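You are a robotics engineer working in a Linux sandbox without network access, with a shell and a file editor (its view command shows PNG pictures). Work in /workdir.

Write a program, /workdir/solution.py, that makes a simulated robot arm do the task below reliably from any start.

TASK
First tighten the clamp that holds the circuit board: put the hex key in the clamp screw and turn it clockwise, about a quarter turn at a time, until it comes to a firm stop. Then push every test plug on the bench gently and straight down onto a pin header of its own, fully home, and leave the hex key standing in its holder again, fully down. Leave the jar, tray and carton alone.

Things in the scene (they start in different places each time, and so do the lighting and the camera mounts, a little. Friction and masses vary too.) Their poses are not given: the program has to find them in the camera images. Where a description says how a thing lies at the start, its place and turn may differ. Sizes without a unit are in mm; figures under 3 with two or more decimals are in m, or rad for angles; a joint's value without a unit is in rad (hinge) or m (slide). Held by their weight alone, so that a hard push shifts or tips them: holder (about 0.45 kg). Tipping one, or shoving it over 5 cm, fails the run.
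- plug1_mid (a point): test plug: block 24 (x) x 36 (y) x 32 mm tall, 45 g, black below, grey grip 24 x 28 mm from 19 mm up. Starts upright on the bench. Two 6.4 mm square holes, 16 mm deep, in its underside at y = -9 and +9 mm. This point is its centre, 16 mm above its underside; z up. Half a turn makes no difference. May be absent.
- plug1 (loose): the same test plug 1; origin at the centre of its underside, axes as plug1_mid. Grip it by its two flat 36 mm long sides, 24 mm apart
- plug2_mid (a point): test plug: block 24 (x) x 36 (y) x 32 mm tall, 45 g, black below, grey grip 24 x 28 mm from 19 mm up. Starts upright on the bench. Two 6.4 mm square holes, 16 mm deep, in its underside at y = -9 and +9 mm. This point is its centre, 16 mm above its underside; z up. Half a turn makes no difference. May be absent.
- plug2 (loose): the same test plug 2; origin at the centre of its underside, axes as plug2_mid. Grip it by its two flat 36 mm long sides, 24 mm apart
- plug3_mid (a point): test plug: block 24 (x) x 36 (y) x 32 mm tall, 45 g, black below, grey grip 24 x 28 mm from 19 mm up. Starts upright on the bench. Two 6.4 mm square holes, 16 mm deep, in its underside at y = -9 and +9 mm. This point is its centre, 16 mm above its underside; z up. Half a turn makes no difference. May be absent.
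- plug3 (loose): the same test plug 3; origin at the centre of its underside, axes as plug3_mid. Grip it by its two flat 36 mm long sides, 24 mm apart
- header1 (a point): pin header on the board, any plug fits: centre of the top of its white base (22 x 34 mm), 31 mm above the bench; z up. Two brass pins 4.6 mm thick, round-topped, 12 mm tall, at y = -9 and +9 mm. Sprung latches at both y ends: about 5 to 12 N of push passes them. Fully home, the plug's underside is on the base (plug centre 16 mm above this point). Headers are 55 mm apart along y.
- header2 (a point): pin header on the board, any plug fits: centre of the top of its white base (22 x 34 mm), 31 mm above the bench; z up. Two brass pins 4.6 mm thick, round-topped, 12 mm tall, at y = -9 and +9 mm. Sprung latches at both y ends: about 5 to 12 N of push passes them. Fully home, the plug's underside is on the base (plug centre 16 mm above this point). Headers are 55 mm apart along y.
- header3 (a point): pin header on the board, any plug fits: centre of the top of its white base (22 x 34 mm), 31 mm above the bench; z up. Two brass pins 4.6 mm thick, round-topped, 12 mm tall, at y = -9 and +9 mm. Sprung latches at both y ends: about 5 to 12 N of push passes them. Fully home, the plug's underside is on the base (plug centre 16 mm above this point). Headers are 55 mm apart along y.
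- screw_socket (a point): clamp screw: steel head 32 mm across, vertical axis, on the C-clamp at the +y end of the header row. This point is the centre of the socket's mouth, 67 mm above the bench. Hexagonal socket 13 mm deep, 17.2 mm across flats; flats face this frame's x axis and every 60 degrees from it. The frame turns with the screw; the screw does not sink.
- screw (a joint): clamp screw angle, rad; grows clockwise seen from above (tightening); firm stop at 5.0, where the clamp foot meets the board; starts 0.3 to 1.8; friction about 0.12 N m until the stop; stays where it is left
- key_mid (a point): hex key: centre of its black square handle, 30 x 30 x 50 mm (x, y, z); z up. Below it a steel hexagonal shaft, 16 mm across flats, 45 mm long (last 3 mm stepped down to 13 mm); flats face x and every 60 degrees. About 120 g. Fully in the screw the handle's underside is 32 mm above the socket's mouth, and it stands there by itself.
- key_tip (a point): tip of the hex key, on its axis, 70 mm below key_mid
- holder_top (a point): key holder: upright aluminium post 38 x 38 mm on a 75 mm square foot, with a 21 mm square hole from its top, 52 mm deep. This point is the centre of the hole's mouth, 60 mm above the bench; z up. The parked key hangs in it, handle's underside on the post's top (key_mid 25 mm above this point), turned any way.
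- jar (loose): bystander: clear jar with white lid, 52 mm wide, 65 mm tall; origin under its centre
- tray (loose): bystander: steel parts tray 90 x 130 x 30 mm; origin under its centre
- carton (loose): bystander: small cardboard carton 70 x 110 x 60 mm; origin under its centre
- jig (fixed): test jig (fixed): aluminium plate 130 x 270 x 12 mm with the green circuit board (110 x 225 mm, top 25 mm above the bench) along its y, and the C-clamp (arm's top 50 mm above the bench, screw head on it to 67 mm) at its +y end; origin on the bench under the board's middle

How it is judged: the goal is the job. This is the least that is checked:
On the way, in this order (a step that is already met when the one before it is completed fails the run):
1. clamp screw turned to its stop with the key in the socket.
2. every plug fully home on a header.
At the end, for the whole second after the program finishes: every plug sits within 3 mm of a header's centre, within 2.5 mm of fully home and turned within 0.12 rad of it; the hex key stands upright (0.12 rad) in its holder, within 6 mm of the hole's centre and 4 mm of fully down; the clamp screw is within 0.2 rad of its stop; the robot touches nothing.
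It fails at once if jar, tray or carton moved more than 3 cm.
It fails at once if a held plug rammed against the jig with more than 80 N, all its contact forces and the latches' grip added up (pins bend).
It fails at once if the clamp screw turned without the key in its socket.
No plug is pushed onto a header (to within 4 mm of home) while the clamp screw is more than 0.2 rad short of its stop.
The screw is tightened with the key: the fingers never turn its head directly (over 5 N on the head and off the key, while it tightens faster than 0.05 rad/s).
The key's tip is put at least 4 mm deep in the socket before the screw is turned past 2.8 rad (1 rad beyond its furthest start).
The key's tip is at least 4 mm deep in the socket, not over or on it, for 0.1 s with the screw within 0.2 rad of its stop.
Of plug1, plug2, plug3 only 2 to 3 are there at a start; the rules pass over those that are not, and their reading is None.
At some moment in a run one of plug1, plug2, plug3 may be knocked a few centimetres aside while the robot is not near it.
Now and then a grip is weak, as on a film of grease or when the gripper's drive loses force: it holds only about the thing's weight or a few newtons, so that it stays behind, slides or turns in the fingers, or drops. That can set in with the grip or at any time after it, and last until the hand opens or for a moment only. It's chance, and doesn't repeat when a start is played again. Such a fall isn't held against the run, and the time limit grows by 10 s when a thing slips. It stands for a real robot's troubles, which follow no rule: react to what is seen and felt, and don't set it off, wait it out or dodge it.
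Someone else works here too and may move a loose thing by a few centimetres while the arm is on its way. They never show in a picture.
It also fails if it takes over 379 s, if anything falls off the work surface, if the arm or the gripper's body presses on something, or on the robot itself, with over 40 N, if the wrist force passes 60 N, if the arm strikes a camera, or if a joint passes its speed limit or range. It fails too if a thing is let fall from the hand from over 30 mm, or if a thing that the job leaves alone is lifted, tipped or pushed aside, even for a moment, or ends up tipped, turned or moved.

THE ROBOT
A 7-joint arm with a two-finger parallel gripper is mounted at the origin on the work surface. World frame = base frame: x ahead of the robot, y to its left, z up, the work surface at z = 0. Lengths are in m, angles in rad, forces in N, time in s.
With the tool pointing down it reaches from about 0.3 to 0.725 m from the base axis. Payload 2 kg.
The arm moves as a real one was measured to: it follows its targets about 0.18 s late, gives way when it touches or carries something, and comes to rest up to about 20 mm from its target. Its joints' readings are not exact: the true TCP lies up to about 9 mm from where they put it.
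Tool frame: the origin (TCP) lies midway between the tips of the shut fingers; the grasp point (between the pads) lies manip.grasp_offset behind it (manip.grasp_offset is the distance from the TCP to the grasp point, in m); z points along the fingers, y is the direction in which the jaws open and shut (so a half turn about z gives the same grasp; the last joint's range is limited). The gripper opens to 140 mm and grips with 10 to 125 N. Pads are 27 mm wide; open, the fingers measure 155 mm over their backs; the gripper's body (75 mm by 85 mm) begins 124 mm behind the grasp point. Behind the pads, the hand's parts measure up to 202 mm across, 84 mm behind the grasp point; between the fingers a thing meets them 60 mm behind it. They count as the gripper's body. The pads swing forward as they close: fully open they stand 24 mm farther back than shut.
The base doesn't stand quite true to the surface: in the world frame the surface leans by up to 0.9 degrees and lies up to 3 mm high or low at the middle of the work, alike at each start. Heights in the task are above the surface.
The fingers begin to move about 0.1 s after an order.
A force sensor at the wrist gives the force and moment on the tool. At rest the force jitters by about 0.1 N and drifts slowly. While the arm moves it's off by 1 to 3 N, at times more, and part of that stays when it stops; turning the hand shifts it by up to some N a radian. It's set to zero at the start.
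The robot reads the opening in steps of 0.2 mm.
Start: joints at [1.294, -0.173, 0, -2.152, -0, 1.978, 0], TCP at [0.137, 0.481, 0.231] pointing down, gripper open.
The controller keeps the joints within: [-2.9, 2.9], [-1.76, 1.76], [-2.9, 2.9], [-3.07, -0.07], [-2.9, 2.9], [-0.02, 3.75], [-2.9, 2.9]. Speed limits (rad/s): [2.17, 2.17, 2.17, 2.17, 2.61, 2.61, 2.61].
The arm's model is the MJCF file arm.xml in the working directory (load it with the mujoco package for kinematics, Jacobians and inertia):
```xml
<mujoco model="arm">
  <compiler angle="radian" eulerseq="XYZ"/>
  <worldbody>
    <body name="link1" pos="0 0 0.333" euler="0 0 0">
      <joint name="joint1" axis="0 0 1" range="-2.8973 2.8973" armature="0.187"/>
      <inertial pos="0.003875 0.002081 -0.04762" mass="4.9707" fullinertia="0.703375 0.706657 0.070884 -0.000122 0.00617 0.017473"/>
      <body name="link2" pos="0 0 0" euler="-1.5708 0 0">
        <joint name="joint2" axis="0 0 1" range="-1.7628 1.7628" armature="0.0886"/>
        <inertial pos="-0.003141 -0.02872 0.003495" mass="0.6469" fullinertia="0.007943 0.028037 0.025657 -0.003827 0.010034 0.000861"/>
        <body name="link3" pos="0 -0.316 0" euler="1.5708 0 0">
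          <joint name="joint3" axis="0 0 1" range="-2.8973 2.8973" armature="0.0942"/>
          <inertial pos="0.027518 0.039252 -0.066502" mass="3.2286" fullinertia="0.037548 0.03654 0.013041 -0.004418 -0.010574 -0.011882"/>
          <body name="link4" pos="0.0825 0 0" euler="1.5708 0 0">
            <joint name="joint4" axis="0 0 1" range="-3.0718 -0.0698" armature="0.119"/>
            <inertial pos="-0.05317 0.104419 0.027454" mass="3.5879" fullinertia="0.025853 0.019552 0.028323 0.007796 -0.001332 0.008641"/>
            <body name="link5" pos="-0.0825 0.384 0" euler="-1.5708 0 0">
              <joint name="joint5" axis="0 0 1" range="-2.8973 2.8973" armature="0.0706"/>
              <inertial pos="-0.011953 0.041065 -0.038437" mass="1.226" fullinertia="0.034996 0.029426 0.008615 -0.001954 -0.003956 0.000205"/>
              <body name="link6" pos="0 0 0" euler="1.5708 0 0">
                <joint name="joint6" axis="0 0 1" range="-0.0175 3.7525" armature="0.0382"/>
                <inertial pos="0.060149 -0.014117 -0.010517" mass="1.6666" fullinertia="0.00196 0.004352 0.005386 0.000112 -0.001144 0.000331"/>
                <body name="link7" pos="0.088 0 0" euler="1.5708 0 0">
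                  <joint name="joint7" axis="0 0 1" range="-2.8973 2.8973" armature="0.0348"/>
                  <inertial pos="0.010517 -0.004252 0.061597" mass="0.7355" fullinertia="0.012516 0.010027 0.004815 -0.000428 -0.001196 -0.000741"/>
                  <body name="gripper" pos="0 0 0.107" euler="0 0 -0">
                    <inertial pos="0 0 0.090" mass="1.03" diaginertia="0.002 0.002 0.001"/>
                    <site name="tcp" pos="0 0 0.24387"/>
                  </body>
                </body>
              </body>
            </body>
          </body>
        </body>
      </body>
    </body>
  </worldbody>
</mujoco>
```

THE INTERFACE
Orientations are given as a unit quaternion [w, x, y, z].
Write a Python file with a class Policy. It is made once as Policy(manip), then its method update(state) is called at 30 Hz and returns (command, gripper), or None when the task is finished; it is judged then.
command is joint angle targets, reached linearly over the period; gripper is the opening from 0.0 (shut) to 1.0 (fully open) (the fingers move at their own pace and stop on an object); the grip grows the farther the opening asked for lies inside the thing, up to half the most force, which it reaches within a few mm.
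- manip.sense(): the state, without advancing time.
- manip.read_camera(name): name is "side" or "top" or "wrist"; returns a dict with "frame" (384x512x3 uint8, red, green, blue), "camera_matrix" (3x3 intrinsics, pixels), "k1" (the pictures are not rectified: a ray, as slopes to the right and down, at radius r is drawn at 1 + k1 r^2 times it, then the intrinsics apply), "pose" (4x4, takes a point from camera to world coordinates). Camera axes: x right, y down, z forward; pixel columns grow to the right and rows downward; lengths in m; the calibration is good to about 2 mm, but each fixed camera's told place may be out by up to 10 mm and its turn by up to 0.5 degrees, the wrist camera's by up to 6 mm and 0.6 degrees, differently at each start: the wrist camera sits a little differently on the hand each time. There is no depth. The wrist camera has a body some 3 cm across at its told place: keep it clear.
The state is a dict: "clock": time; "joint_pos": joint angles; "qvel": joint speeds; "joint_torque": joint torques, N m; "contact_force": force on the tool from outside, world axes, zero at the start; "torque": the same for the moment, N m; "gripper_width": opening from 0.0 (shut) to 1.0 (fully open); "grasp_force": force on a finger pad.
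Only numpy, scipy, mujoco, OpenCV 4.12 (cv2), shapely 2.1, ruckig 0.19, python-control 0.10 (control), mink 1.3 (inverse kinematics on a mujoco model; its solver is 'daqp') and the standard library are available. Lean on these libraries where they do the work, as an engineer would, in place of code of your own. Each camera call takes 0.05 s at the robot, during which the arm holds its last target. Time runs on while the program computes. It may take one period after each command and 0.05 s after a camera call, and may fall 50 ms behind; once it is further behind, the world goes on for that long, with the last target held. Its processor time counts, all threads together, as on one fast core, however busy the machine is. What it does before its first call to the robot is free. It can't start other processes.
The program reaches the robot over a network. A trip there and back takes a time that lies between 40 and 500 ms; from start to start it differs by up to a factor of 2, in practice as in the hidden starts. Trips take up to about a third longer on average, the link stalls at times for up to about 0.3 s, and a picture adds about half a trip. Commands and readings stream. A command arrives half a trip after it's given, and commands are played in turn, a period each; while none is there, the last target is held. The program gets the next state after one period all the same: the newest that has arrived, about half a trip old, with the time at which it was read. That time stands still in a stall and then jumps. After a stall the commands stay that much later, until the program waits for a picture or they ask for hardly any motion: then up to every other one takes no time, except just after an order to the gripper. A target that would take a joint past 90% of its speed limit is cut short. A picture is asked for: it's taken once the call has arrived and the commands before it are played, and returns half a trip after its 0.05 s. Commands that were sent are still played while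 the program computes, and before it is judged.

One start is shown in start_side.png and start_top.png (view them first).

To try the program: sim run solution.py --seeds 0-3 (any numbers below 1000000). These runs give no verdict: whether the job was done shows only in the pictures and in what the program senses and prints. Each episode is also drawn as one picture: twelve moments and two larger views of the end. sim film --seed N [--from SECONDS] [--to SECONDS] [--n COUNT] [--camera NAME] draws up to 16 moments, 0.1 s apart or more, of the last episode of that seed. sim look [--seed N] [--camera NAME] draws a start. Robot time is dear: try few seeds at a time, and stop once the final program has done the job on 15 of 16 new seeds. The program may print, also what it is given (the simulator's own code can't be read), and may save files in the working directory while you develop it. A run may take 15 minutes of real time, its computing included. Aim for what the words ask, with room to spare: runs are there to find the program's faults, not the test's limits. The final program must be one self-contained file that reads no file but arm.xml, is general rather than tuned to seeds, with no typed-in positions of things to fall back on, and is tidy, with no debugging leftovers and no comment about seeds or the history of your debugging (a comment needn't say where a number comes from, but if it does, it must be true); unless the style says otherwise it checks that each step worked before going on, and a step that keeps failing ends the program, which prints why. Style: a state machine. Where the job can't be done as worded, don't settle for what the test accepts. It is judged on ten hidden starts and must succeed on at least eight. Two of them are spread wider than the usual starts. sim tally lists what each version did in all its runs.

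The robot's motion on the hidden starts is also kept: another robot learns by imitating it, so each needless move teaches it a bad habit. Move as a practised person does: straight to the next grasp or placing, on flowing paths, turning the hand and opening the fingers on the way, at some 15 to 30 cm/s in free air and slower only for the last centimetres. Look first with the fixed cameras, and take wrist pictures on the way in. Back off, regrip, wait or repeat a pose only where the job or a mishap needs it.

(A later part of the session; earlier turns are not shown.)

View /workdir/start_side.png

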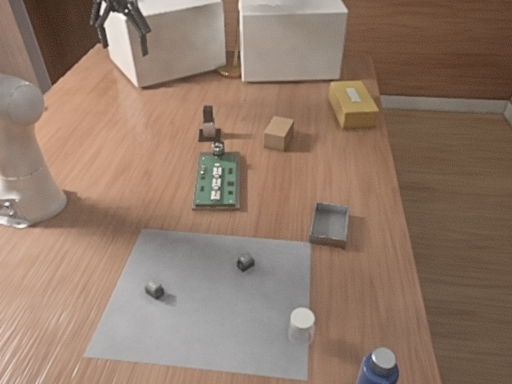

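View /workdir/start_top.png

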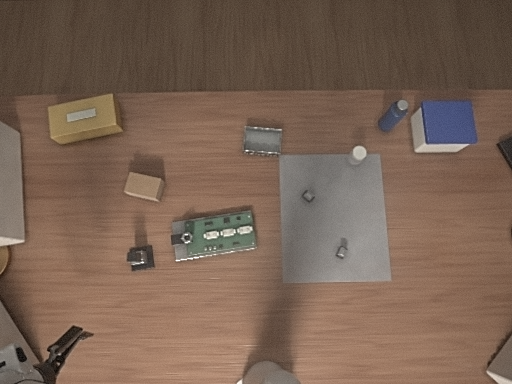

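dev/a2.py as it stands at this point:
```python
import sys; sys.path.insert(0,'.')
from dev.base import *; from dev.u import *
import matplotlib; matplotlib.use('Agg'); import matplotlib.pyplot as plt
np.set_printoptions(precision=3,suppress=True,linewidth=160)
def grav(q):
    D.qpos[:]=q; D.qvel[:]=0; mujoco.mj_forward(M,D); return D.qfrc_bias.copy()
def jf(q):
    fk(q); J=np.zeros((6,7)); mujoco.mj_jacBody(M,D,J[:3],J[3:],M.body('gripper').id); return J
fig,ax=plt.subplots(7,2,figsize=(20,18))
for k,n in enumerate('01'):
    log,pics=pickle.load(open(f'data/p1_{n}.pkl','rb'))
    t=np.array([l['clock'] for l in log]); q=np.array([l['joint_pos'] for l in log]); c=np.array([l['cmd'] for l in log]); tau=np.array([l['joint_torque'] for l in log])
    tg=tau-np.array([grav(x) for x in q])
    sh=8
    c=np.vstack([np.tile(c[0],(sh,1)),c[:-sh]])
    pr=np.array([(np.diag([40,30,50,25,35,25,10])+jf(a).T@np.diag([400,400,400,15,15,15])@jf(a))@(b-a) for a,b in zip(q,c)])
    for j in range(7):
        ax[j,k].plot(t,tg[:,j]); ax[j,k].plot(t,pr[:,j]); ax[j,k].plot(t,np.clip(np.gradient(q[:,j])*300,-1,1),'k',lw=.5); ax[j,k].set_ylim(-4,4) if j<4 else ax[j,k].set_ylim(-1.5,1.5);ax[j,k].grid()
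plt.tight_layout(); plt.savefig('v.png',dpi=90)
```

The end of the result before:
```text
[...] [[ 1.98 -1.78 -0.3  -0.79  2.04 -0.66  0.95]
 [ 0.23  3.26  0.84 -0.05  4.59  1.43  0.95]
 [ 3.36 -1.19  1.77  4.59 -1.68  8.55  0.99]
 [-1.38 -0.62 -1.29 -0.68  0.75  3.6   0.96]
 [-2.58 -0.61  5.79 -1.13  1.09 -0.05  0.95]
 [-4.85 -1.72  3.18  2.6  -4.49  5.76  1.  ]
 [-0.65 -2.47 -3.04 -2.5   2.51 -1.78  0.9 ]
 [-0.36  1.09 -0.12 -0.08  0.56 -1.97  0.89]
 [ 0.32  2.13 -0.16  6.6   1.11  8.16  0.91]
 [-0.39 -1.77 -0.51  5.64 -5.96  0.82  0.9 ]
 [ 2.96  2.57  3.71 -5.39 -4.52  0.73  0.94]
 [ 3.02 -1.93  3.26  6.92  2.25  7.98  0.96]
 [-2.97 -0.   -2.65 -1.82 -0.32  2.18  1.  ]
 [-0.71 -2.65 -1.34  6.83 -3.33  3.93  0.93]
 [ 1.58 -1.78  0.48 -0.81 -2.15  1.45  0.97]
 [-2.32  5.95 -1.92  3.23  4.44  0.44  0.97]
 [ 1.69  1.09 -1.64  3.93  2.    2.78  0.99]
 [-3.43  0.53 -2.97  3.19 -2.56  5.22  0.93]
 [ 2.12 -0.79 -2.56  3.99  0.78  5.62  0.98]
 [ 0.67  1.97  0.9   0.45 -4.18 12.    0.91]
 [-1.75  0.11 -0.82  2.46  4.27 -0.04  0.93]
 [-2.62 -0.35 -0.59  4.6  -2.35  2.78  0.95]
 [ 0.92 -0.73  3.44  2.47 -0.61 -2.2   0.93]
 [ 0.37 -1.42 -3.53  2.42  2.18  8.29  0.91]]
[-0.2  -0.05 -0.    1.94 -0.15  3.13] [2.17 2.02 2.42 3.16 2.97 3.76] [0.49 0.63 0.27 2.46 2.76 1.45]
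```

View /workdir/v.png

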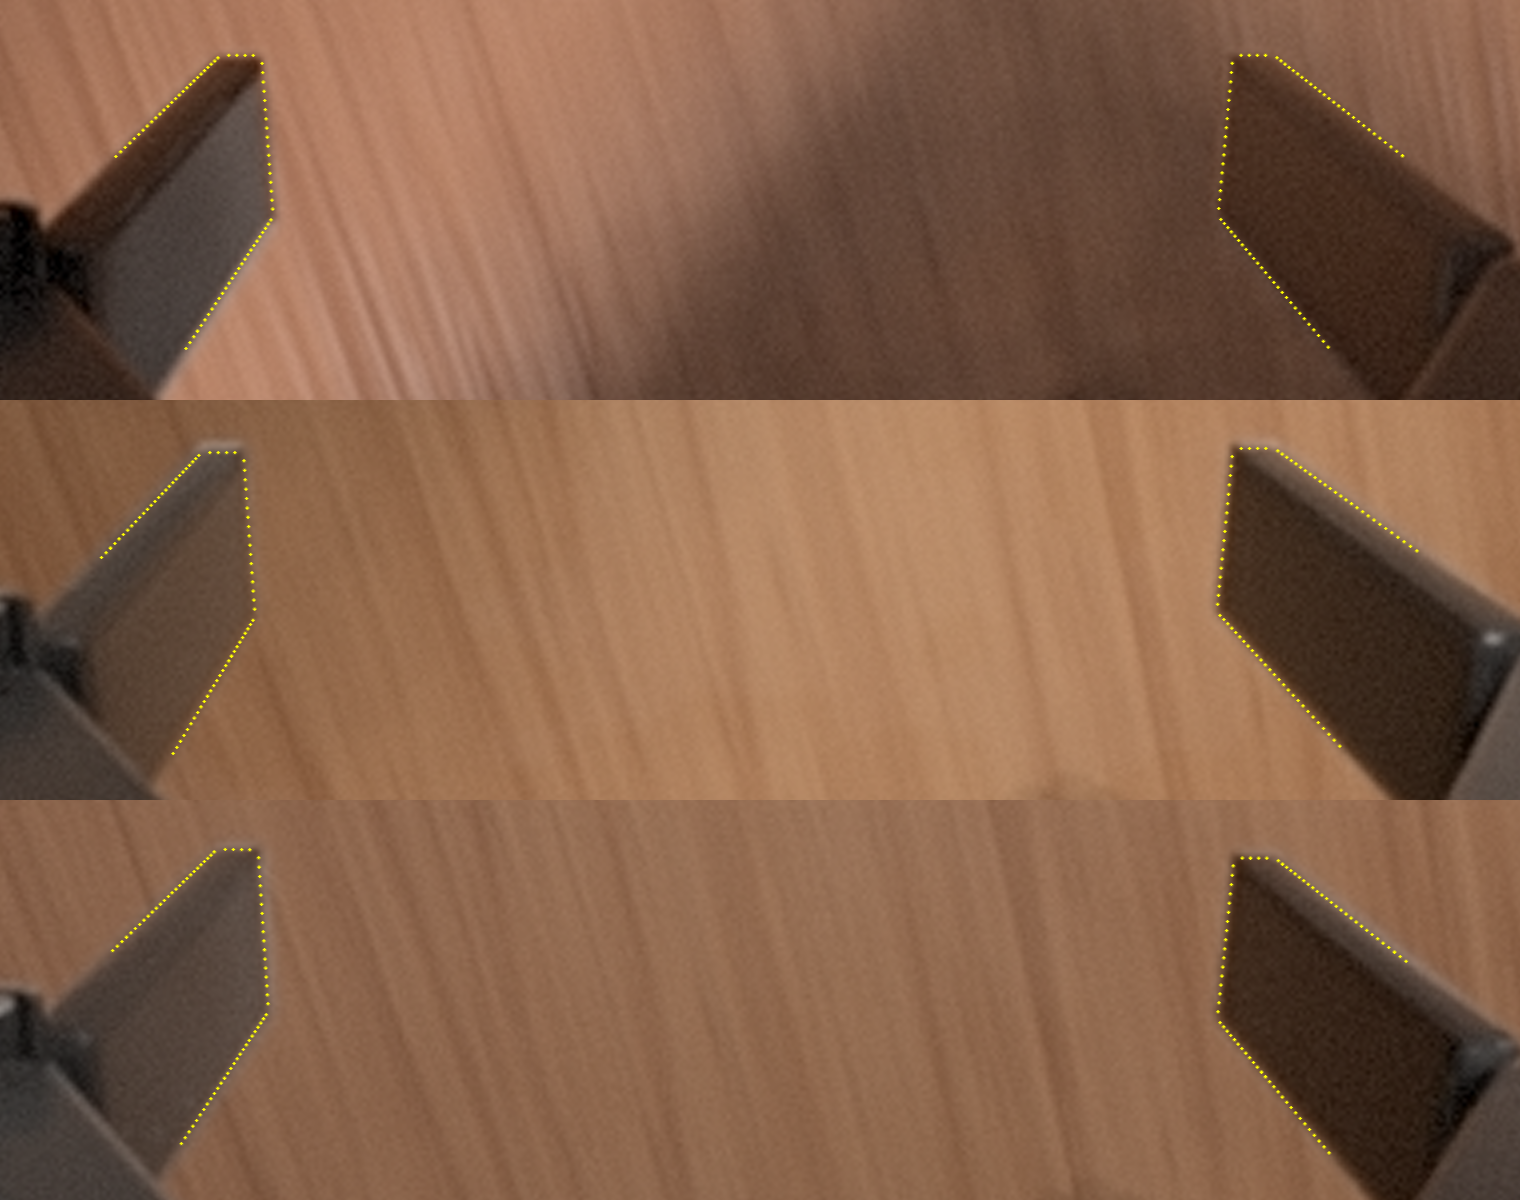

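```bash
cd /workdir; cat > src/20_models.py <<'E'
# ---------------------------------------------------------------- what things look like

def pad_lines(side):
    """Outline of a fully open pad, in the tool frame."""
    inner, outer, tip = side * 70.0, side * 76.0, -28.3
    corners = [(12.5, inner - side * 0.15, tip - 40), (12.5, inner, tip), (-12.5, inner, tip),
               (-12.5, outer, tip), (-12.5, outer + side * 0.15, tip - 40)]
    return outline(corners[::side])[:-1]


OPEN_PADS = Edges(pad_lines(1) + pad_lines(-1), step=1.5, inset=1.2)


def finger_hulls(opening):
    """Convex pieces (tool frame) that cover the fingers at this opening."""
    inner = opening / 2
    tip = -0.003 - 0.024 * (opening / MAX_OPENING) ** 2.5
    pieces = [[(0.0145, -0.0007, 0.0085, 0.002), (0.0145, -0.0007, 0.0085, -0.068)],
              [(0.017, 0.0, 0.020, -0.058), (0.020, 0.008, 0.048, -0.068), (0.022, -0.002, 0.065, -0.14)]]
    return [np.array([(i * x, side * (inner + y), tip + z) for x, *ys, z in piece for y in ys for i in (1, -1)])
            for piece in pieces for side in (1, -1)]


def calibrate_mount(shot, told):
    """Correct the wrist camera's place on the hand, from where it sees the open pads."""
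    view, centre = View(shot, told), told[:3, 3]

    def place(x):
        return [frame(centre + x[:3], 0, x[3:]) @ frame(-centre)]

    _, _, shift = view.search([OPEN_PADS], [[np.eye(4)]], 20)[0]
    start = [*(told[:2, :2] @ shift * 0.2 / view.matrix[0, 0]), 0, 0, 0, 0]
    fit = view.fit([OPEN_PADS], place, np.zeros(6), [0.0025] * 3 + [0.003] * 3, start, (8, 8, 6, 4, 3, 2))
    return np.linalg.inv(place(fit.x)[0]) @ told if fit.support[0] > 0.6 else None


E
cat >> dev/v.py <<'E'
MAX_OPENING=.14
exec(open('src/20_models.py').read())
def wviews(pics):
    w=[p for p in pics if p['name']=='wrist']; X=np.linalg.inv(fk(w[0]['st']['joint_pos']))@w[0]['pose']; Y=calibrate_mount(w[0],X); out=[]
    for p in w:
        T=p['pose']@np.linalg.inv(X); v=View(p,T@Y); v.tool=T; v.tag=p.get('tag'); v.st=p['st']
        for h in finger_hulls(p['st']['gripper_width']*.14): v.hide(apply(T,h))
        out.append(v)
    return out
E
cat > dev/c2.py <<'E'
from dev.v import *
G=np.array([[110,225,25,0,0],[22,34,31,0,25],[22,34,31,0,-30],[22,34,31,0,-85],[10,20,28,-40,-48],[12,12,28,-41.5,2],[14,14,28,40,-68.5],[20,20,28,40,-28],[12,26,28,38,31],[17.2,32,67,0,93]],float)
def model(G):
    L=[Edges(outline(rectangle(*G[0]),GREEN),step=1,inset=2)]
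    def rect(g,kind,n=8):
        e=Edges(outline(rectangle(*g),kind),step=1e3); c=np.array(rectangle(*g))*MM
        e.points=np.vstack([np.linspace(c[i],c[(i+1)%4],n+2)[1:-1] for i in range(4)]); e.along=np.repeat(e.along[::2],n,0); e.look=np.full(4*n,kind); return e
    L=[rect(G[0],GREEN,30)]+[rect(g,BRIGHT,12) for g in G[1:4]]+[rect(g,ANY,6) for g in G[4:9]]
    for fl,k in ((G[9,0],DARK),(G[9,1],BRIGHT)):
        e=Edges(outline(hexagon(17.2,0),k),step=2,inset=1.5); e.points*=fl/17.2; L.append(e)
    return L
def placer(G): 
    def place(x):
        J=frame(x[:3],x[3],(x[4],x[5],0)); S=J@frame(G[9,[3,4,2]]*MM,x[6]); return [J]*9+[S]*2
    return place
VS=[];X=[]
for n,x0 in zip('01',[(.64,.04,-.3),(.615,.06,.27)]):
    vs=wviews(pickle.load(open(f'data/p1_{n}.pkl','rb'))[1])
    if n=='0': sheet([np.where(vs[i].hidden[...,None]>0,vs[i].image*.7+[0,0,70],vs[i].image).astype(np.uint8) for i in (0,3,5,6,7,9)],3,'v0.png')
    for v in vs[5:9]:
        E=model(G); pl=placer(G); ys=x0[2]+np.arange(-.08,.09,.02)
        sc,i,sh=v.search(E[:9],[pl([*x0[:2],0,y,0,0,0])[:9] for y in ys],30)[0]
        p=v.locate(v.project(np.array([*x0[:2],.025]))+sh,.025)
        fs=[v.fit(E,pl,[*p[:2],0,ys[i],0,0,a],[.02,.02,.01,.1,.015,.015,.3],reaches=(8,6,4,3,2,2)) for a in (0,.26,.52,.78)]
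        f=max(fs,key=lambda f:f.support.sum()); VS.append(v); X.append(f.x)
free=[(i,j) for i in range(10) for j in range(5) if not (i==0 and j>1) and not (i in(1,2,3,9) and j==2)]
for it in range(6):
    E=model(G); pl=placer(G); A=[];b=[]; look=np.concatenate([e.look for e in E])
    for k,v in enumerate(VS):
        sig=np.array([.02,.02,.01,.1,.015,.015,.3]); f=v.fit(E,pl,[*X[k][:2],0,X[k][3],0,0,X[k][6]],sig,X[k],reaches=(4,3,2)); X[k]=f.x
        px,n=v.draw(E,pl(f.x)); off,st=v.find_edges(px,n,look,3)
        Jx=np.stack([((v.pixels(E,pl(f.x+d))-px)*n).sum(1)/1e-5 for d in np.eye(7)*1e-5],1); Jg=[]
        for ij in free:
            H=G.copy(); H[ij]+=1e-3; Jg.append(((v.pixels(model(H),placer(H)(f.x))-px)*n).sum(1)/1e-3)
        w=v.visible(px)/(1+(off/(2 if it<3 else .6))**2)/.4*st/np.hypot(st,8)
        Jx=Jx*w[:,None]; P=np.eye(len(w))-Jx@np.linalg.pinv(Jx); A.append(P@(np.array(Jg).T*w[:,None])); b.append(P@(off*w))
        if it==5: print(f.x*1e3,f.support,f.spread[:3]*1e3)
    c=np.zeros((1,len(free))); c[0,free.index((1,4))]=1e3; c[0,free.index((3,4))]=-1e3
    d=np.linalg.lstsq(np.vstack(A+[c,np.eye(len(free))*.5]),np.concatenate(b+[[1e3*(110-G[1,4]+G[3,4])],np.zeros(len(free))]),rcond=None)[0]
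    for ij,x in zip(free,d): G[ij]+=x
print(G)
sheet([show(VS[i],model(G),placer(G)(X[i]),3,(170,130)) for i in (2,3,5,6)],2)
E
python -m dev.c2
```

View /workdir/v.png

View /workdir/v0.png

```text
[ 645.34   35.61    3.68 -288.11  -31.74  -26.12  459.62] [0.55 0.65 0.81 0.58 0.79 0.79 0.71 0.79 1.   0.54 0.58] [0.14 0.18 0.4 ]
[ 644.11   38.12    5.39 -289.42  -16.55  -14.19  772.59] [0.74 0.76 0.75 0.58 0.92 0.71 0.83 0.62 0.   0.   0.  ] [0.15 0.25 0.5 ]
[ 643.79   36.78   -0.9  -289.91  -16.75  -30.77  586.35] [0.69 0.83 0.82 0.73 0.62 0.42 1.   1.   0.   0.31 0.29] [0.15 0.09 0.2 ]
[ 643.57   38.19   -0.94 -293.92   -5.13  -27.62 -507.04] [0.75 0.83 0.83 0.85 0.83 0.11 0.46 0.86 0.   0.3  0.12] [0.15 0.15 0.22]
[631.24  41.82   3.76 263.83 -28.92  16.     7.4 ] [0.65 0.83 0.75 0.75 0.62 0.67 0.91 0.5  0.88 0.4  0.37] [0.18 0.2  0.45]
[630.86  42.77   2.94 264.91 -29.    13.48 -24.22] [0.71 0.83 0.79 0.85 0.88 0.79 0.95 0.88 0.   0.43 0.22] [0.15 0.2  0.38]
[627.49  40.73   4.   264.87 -46.94  36.42  19.84] [0.41 0.81 0.5  0.   0.96 0.67 0.   0.83 0.   0.43 0.4 ] [0.16 0.18 0.31]
[628.6   43.98   0.2  270.16 -16.24  17.64   0.  ] [0.79 0.94 0.84 0.77 0.62 0.89 0.67 0.58 1.   0.   0.  ] [0.15 0.1  0.24]
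[[109.94 224.94  25.     0.     0.  ]
 [ 23.16  34.56  31.    -0.09  27.7 ]
 [ 23.    34.75  31.    -0.14 -27.19]
 [ 23.16  34.72  31.    -0.09 -82.3 ]
 [ 10.13  20.86  27.93 -40.21 -46.97]
 [ 12.14  12.89  28.4  -42.2    3.06]
 [ 15.01  15.19  27.48  40.08 -67.05]
 [ 21.54  21.31  27.43  40.01 -27.23]
 [ 13.17  26.44  29.25  37.42  32.13]
 [ 17.77  31.74  67.    -1.55  97.68]]
```

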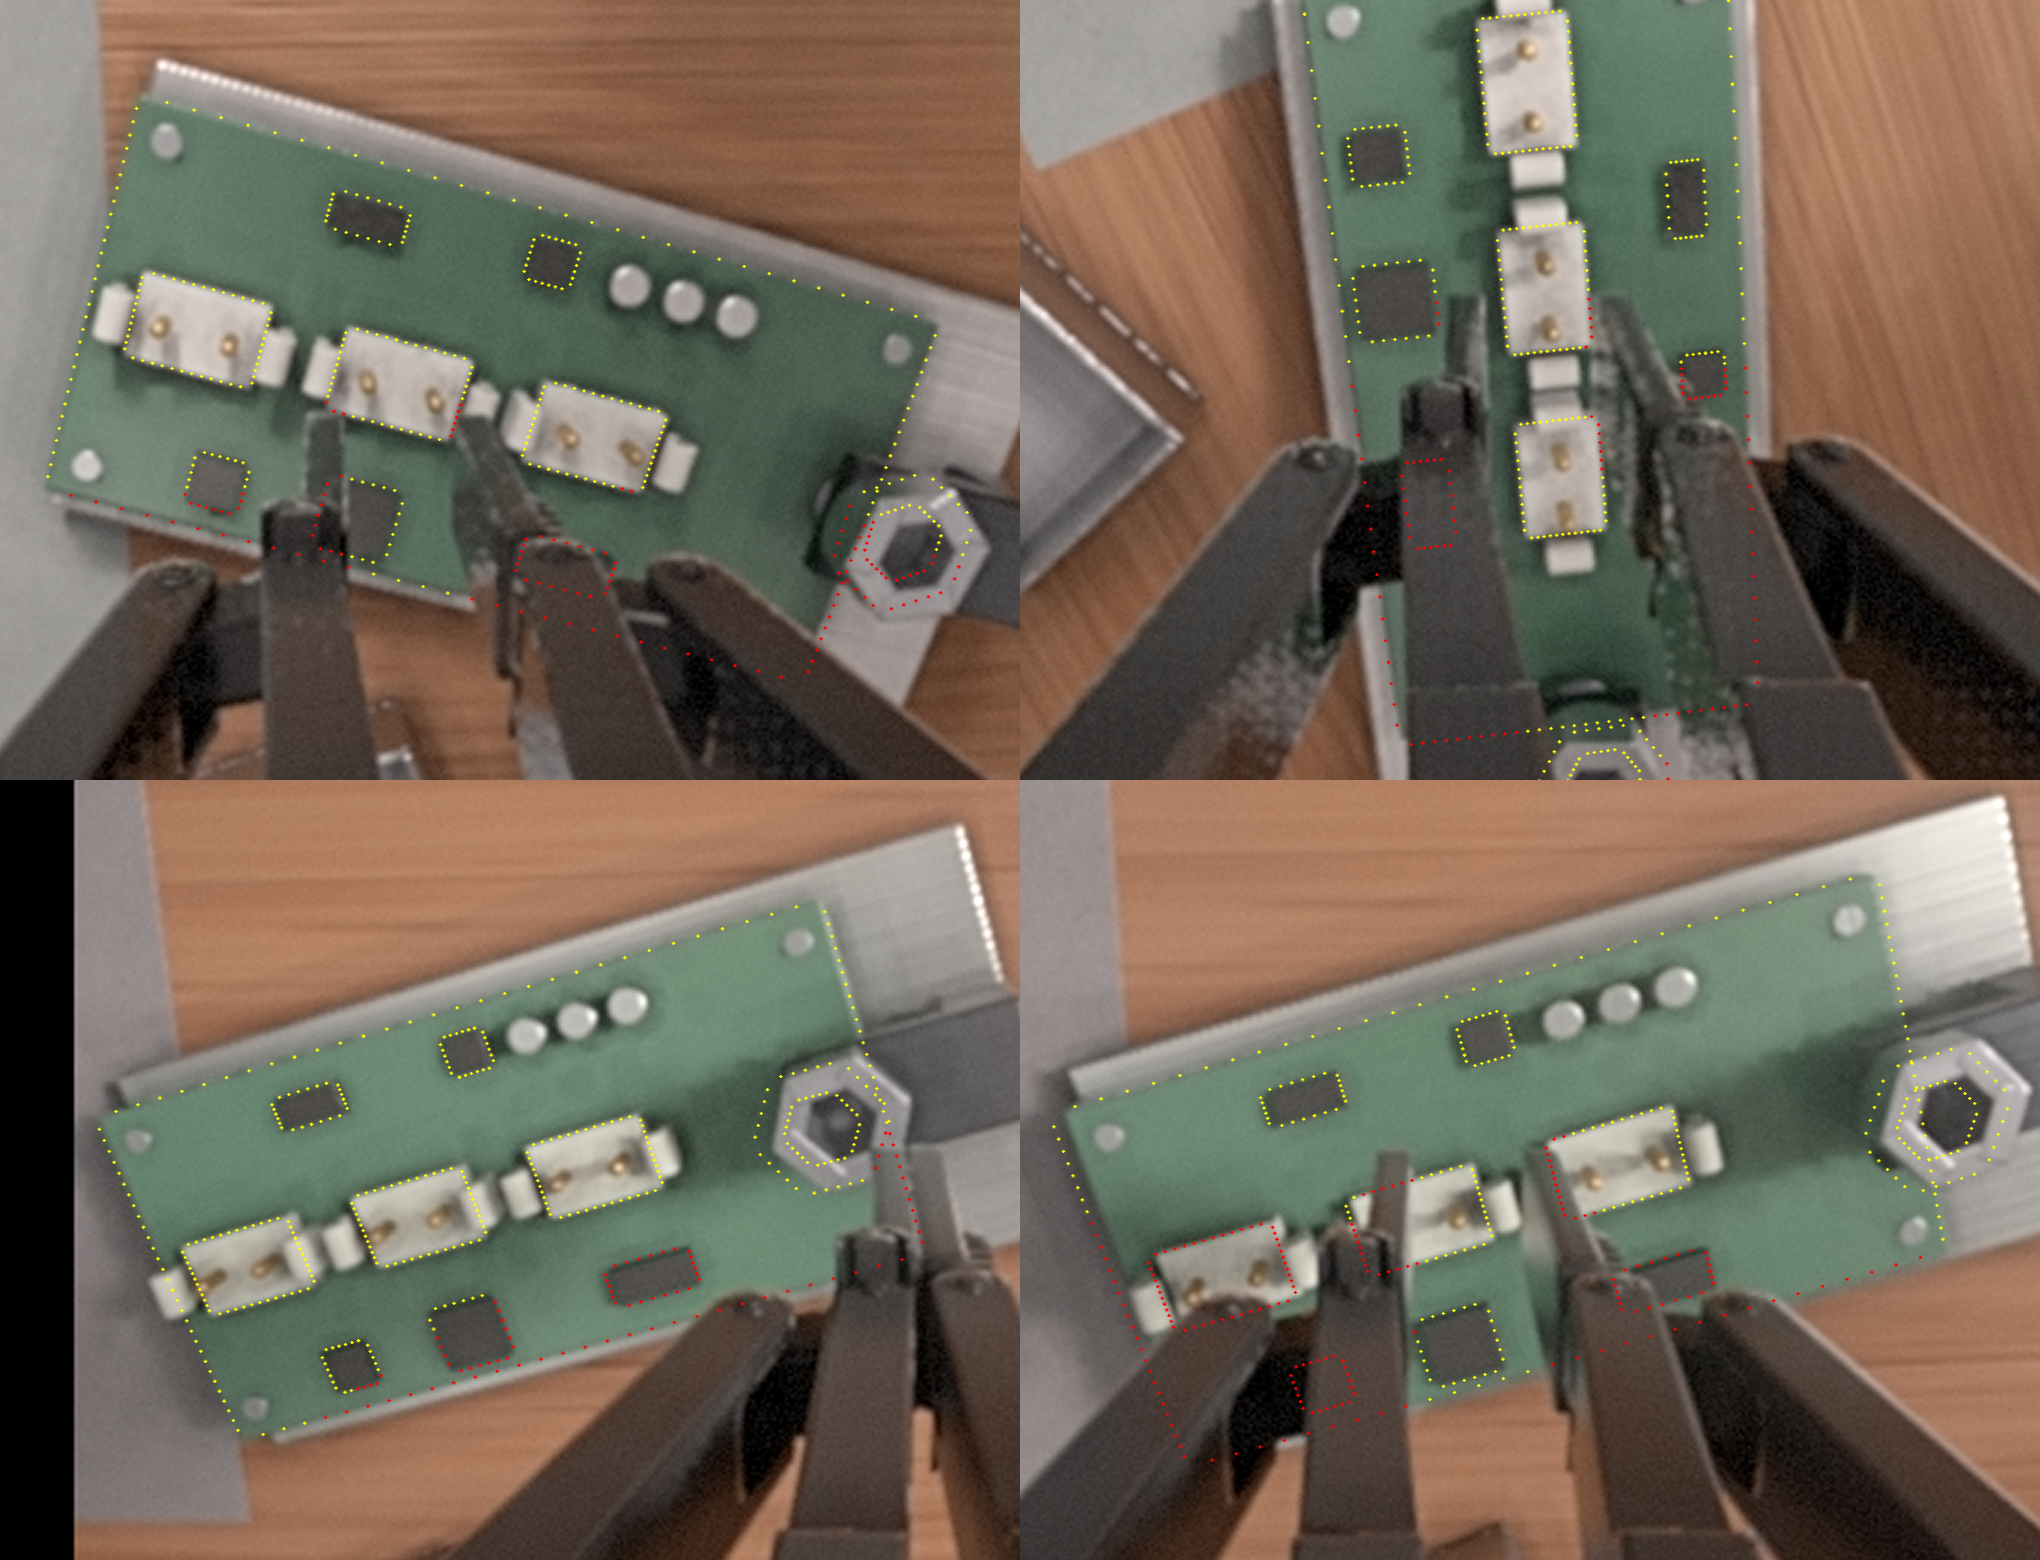

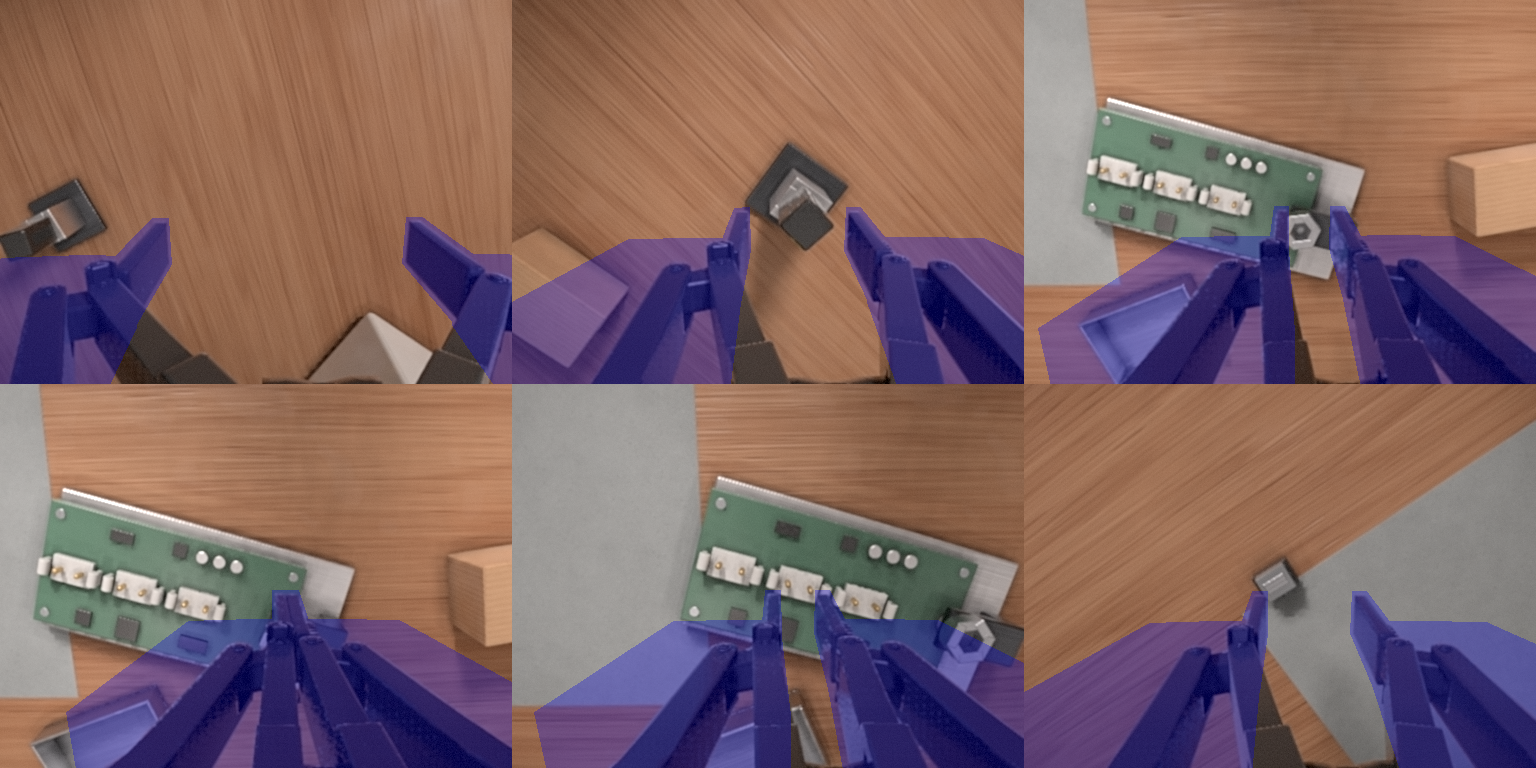

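```bash
cd /workdir; python - <<'E'
s=open('src/20_models.py').read()
a=s.index('def finger_hulls'); b=s.index('def calibrate_mount')
s=s[:a]+'''def finger_hulls(opening):
    """Corners (tool frame) of convex pieces that cover the pads and links at this opening."""
    y = opening / 2 / MM
    z = -3 - 24 * (opening / MAX_OPENING) ** 2.5
    pad = [(14.5, y - 0.7, z + 2), (14.5, y + 8.5, z + 2), (14.5, y - 0.7, z - 68), (14.5, y + 8.5, z - 68)]
    links = [(15, y, z - 60), (15, y + 14, z - 60), (15, y + 32, z - 72), (20, 4, -150), (15, 30 + y / 2, -150)]
    return [MM * np.array([(i * a, side * b, c) for a, b, c in piece for i in (1, -1)])
            for piece in (pad, links) for side in (1, -1)]


'''+s[b:]
open('src/20_models.py','w').write(s)
s=open('dev/c2.py').read()
a=s.index('G=np.array'); b=s.index('def model')
s=s[:a]+'G=np.array([[110,225,25,0,0],[23,34.6,31,0,27.5],[23,34.6,31,0,-27.5],[23,34.6,31,0,-82.5],[10,20,28,-40,-47.5],[12,12,28,-42,2.5],[14,14,28,40,-67.5],[20,20,28,40,-27.5],[12,26,28,38,32.5],[17.2,32,67,0,102.5],[0,0,0,0,0]],float)\n'+s[b:]
s=s.replace("    c=np.zeros((1,len(free)))","""    if it==5:
        print('res',np.sqrt(np.mean(np.concatenate(b)**2)))
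    c=np.zeros((1,len(free)))""")
s+='''
for k,v in enumerate(VS):
    E=model(G); pl=placer(G); px,n=v.draw(E,pl(X[k])); off,st=v.find_edges(px,n,look,3); off[~v.visible(px)]=np.nan
    cuts=np.cumsum([len(e.look) for e in E])[:-1]
    import warnings; warnings.simplefilter('ignore')
    print([np.nanmedian(o.reshape(4 if i<9 else 6,-1),1).round(1).tolist() for i,o in enumerate(np.split(off,cuts)) if i in(0,1,2,3,9,10)])
'''
open('dev/c2.py','w').write(s)
E
python -m dev.c2
```

View /workdir/v.png

```text
[ 645.15   35.53    3.42 -294.22  -25.     -7.76  381.36] [0.69 0.71 0.71 0.58 0.42 0.67 0.88 0.88 0.75 0.9  0.9 ] [0.12 0.14 0.32]
[ 644.2    38.01    5.27 -289.75  -21.93  -16.     -0.  ] [0.69 0.73 0.75 0.58 0.62 0.71 0.79 0.62 0.83 0.   0.  ] [0.14 0.19 0.38]
[ 643.17   36.72   -0.76 -292.26  -19.54   -8.37  389.09] [0.64 0.83 0.82 0.71 0.62 0.5  0.92 0.77 0.   1.   0.73] [0.13 0.07 0.15]
[ 643.27   38.15   -0.99 -293.89   -6.46  -16.03  465.26] [0.88 0.81 0.81 0.75 0.79 0.77 0.42 0.86 0.   1.   0.4 ] [0.14 0.14 0.22]
[632.13  41.51   2.89 265.71 -25.05  -7.25  66.17] [0.75 0.81 0.75 0.75 0.67 0.67 1.   0.96 0.79 1.   0.93] [0.15 0.17 0.38]
[631.27  42.89   2.94 267.45 -25.43  -3.    61.07] [0.8  0.81 0.79 0.85 0.96 0.75 1.   0.96 0.92 1.   0.96] [0.12 0.15 0.29]
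[629.12  42.53   0.93 271.67 -21.47   3.69  59.6 ] [0.58 0.84 0.8  0.83 0.54 0.71 0.   0.67 0.   1.   0.77] [0.1  0.08 0.15]
[628.93  43.92   0.41 271.04 -16.01   5.1    0.  ] [0.85 0.94 0.84 0.77 0.62 0.67 0.62 0.63 0.   0.   0.  ] [0.15 0.12 0.25]
res 0.35721387949403616
[[110.08 224.78  25.     0.     0.  ]
 [ 23.16  34.56  31.    -0.1   27.7 ]
 [ 22.95  34.68  31.    -0.17 -27.26]
 [ 23.11  34.68  31.    -0.16 -82.3 ]
 [ 10.03  20.39  28.26 -40.29 -47.24]
 [ 12.21  13.03  27.86 -42.15   2.75]
 [ 14.75  15.2   27.16  39.81 -67.04]
 [ 21.17  21.33  27.45  39.68 -27.25]
 [ 13.38  26.69  27.71  37.81  32.26]
 [ 16.69  32.46  67.    -0.09 102.68]
 [  0.     0.     0.     0.     0.  ]]
[[0.1, -0.2, -0.2, 0.1], [0.2, -2.1, 0.5, -0.5], [0.2, -3.3, 0.6, -0.3], [0.3, -1.4, 0.9, 0.1], [0.0, -0.3, -0.1, -0.0, 0.6, -0.6], [0.2, -0.3, 0.4, nan, 0.1, -0.6]]
[[-0.4, -0.9, -0.4, -0.2], [0.1, -0.5, 0.3, -0.1], [0.1, -0.4, 0.7, -0.0], [0.2, -0.0, 1.0, 0.1], [nan, nan, nan, nan, nan, nan], [nan, nan, nan, nan, nan, nan]]
[[0.0, 0.0, -0.0, 0.3], [-0.0, 0.0, 0.2, -1.7], [0.2, -0.1, 0.4, -3.2], [0.4, -1.5, 0.3, -0.7], [0.0, 0.3, 0.2, -0.0, 0.4, 0.1], [0.0, -0.3, -0.5, -0.2, -0.4, -1.3]]
[[-0.1, -0.1, 0.1, -0.0], [-0.1, -0.0, 0.1, -2.7], [-0.0, -0.0, -0.1, -2.0], [-0.0, -0.5, 0.1, -1.4], [nan, 0.1, -0.1, -0.4, nan, nan], [nan, nan, 3.2, 0.4, nan, nan]]
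[[0.1, 0.1, -0.0, -0.0], [0.0, -1.4, -0.0, -0.2], [-0.1, -1.3, -0.1, -0.0], [-0.1, -1.6, -0.1, 0.1], [-0.2, -0.2, 0.1, 0.1, -0.3, 0.2], [0.4, 0.7, 0.1, 0.0, -0.0, -0.6]]
[[-0.0, -0.2, -0.0, -0.0], [-0.1, -3.3, -0.1, 0.1], [-0.1, -1.3, -0.3, -0.0], [-0.2, -2.7, -0.1, 0.1], [-0.1, 0.0, 0.1, 0.3, -0.3, 0.1], [0.2, 0.6, -0.2, 0.1, -0.1, -0.7]]
[[0.6, 0.0, 0.1, 0.0], [-0.0, -0.5, -0.2, nan], [-0.1, -1.7, -0.2, -0.1], [nan, 1.2, -0.1, -0.4], [-0.2, -0.1, 0.1, 0.1, -0.4, 0.2], [-0.1, 0.3, -0.5, 0.0, -0.4, -1.0]]
[[0.4, -0.0, 0.0, 0.1], [-0.1, 0.0, -0.2, 0.0], [-0.2, 0.2, -0.2, -0.1], [-0.3, -0.3, -0.2, -1.5], [nan, nan, nan, nan, nan, nan], [nan, nan, nan, nan, nan, nan]]
```

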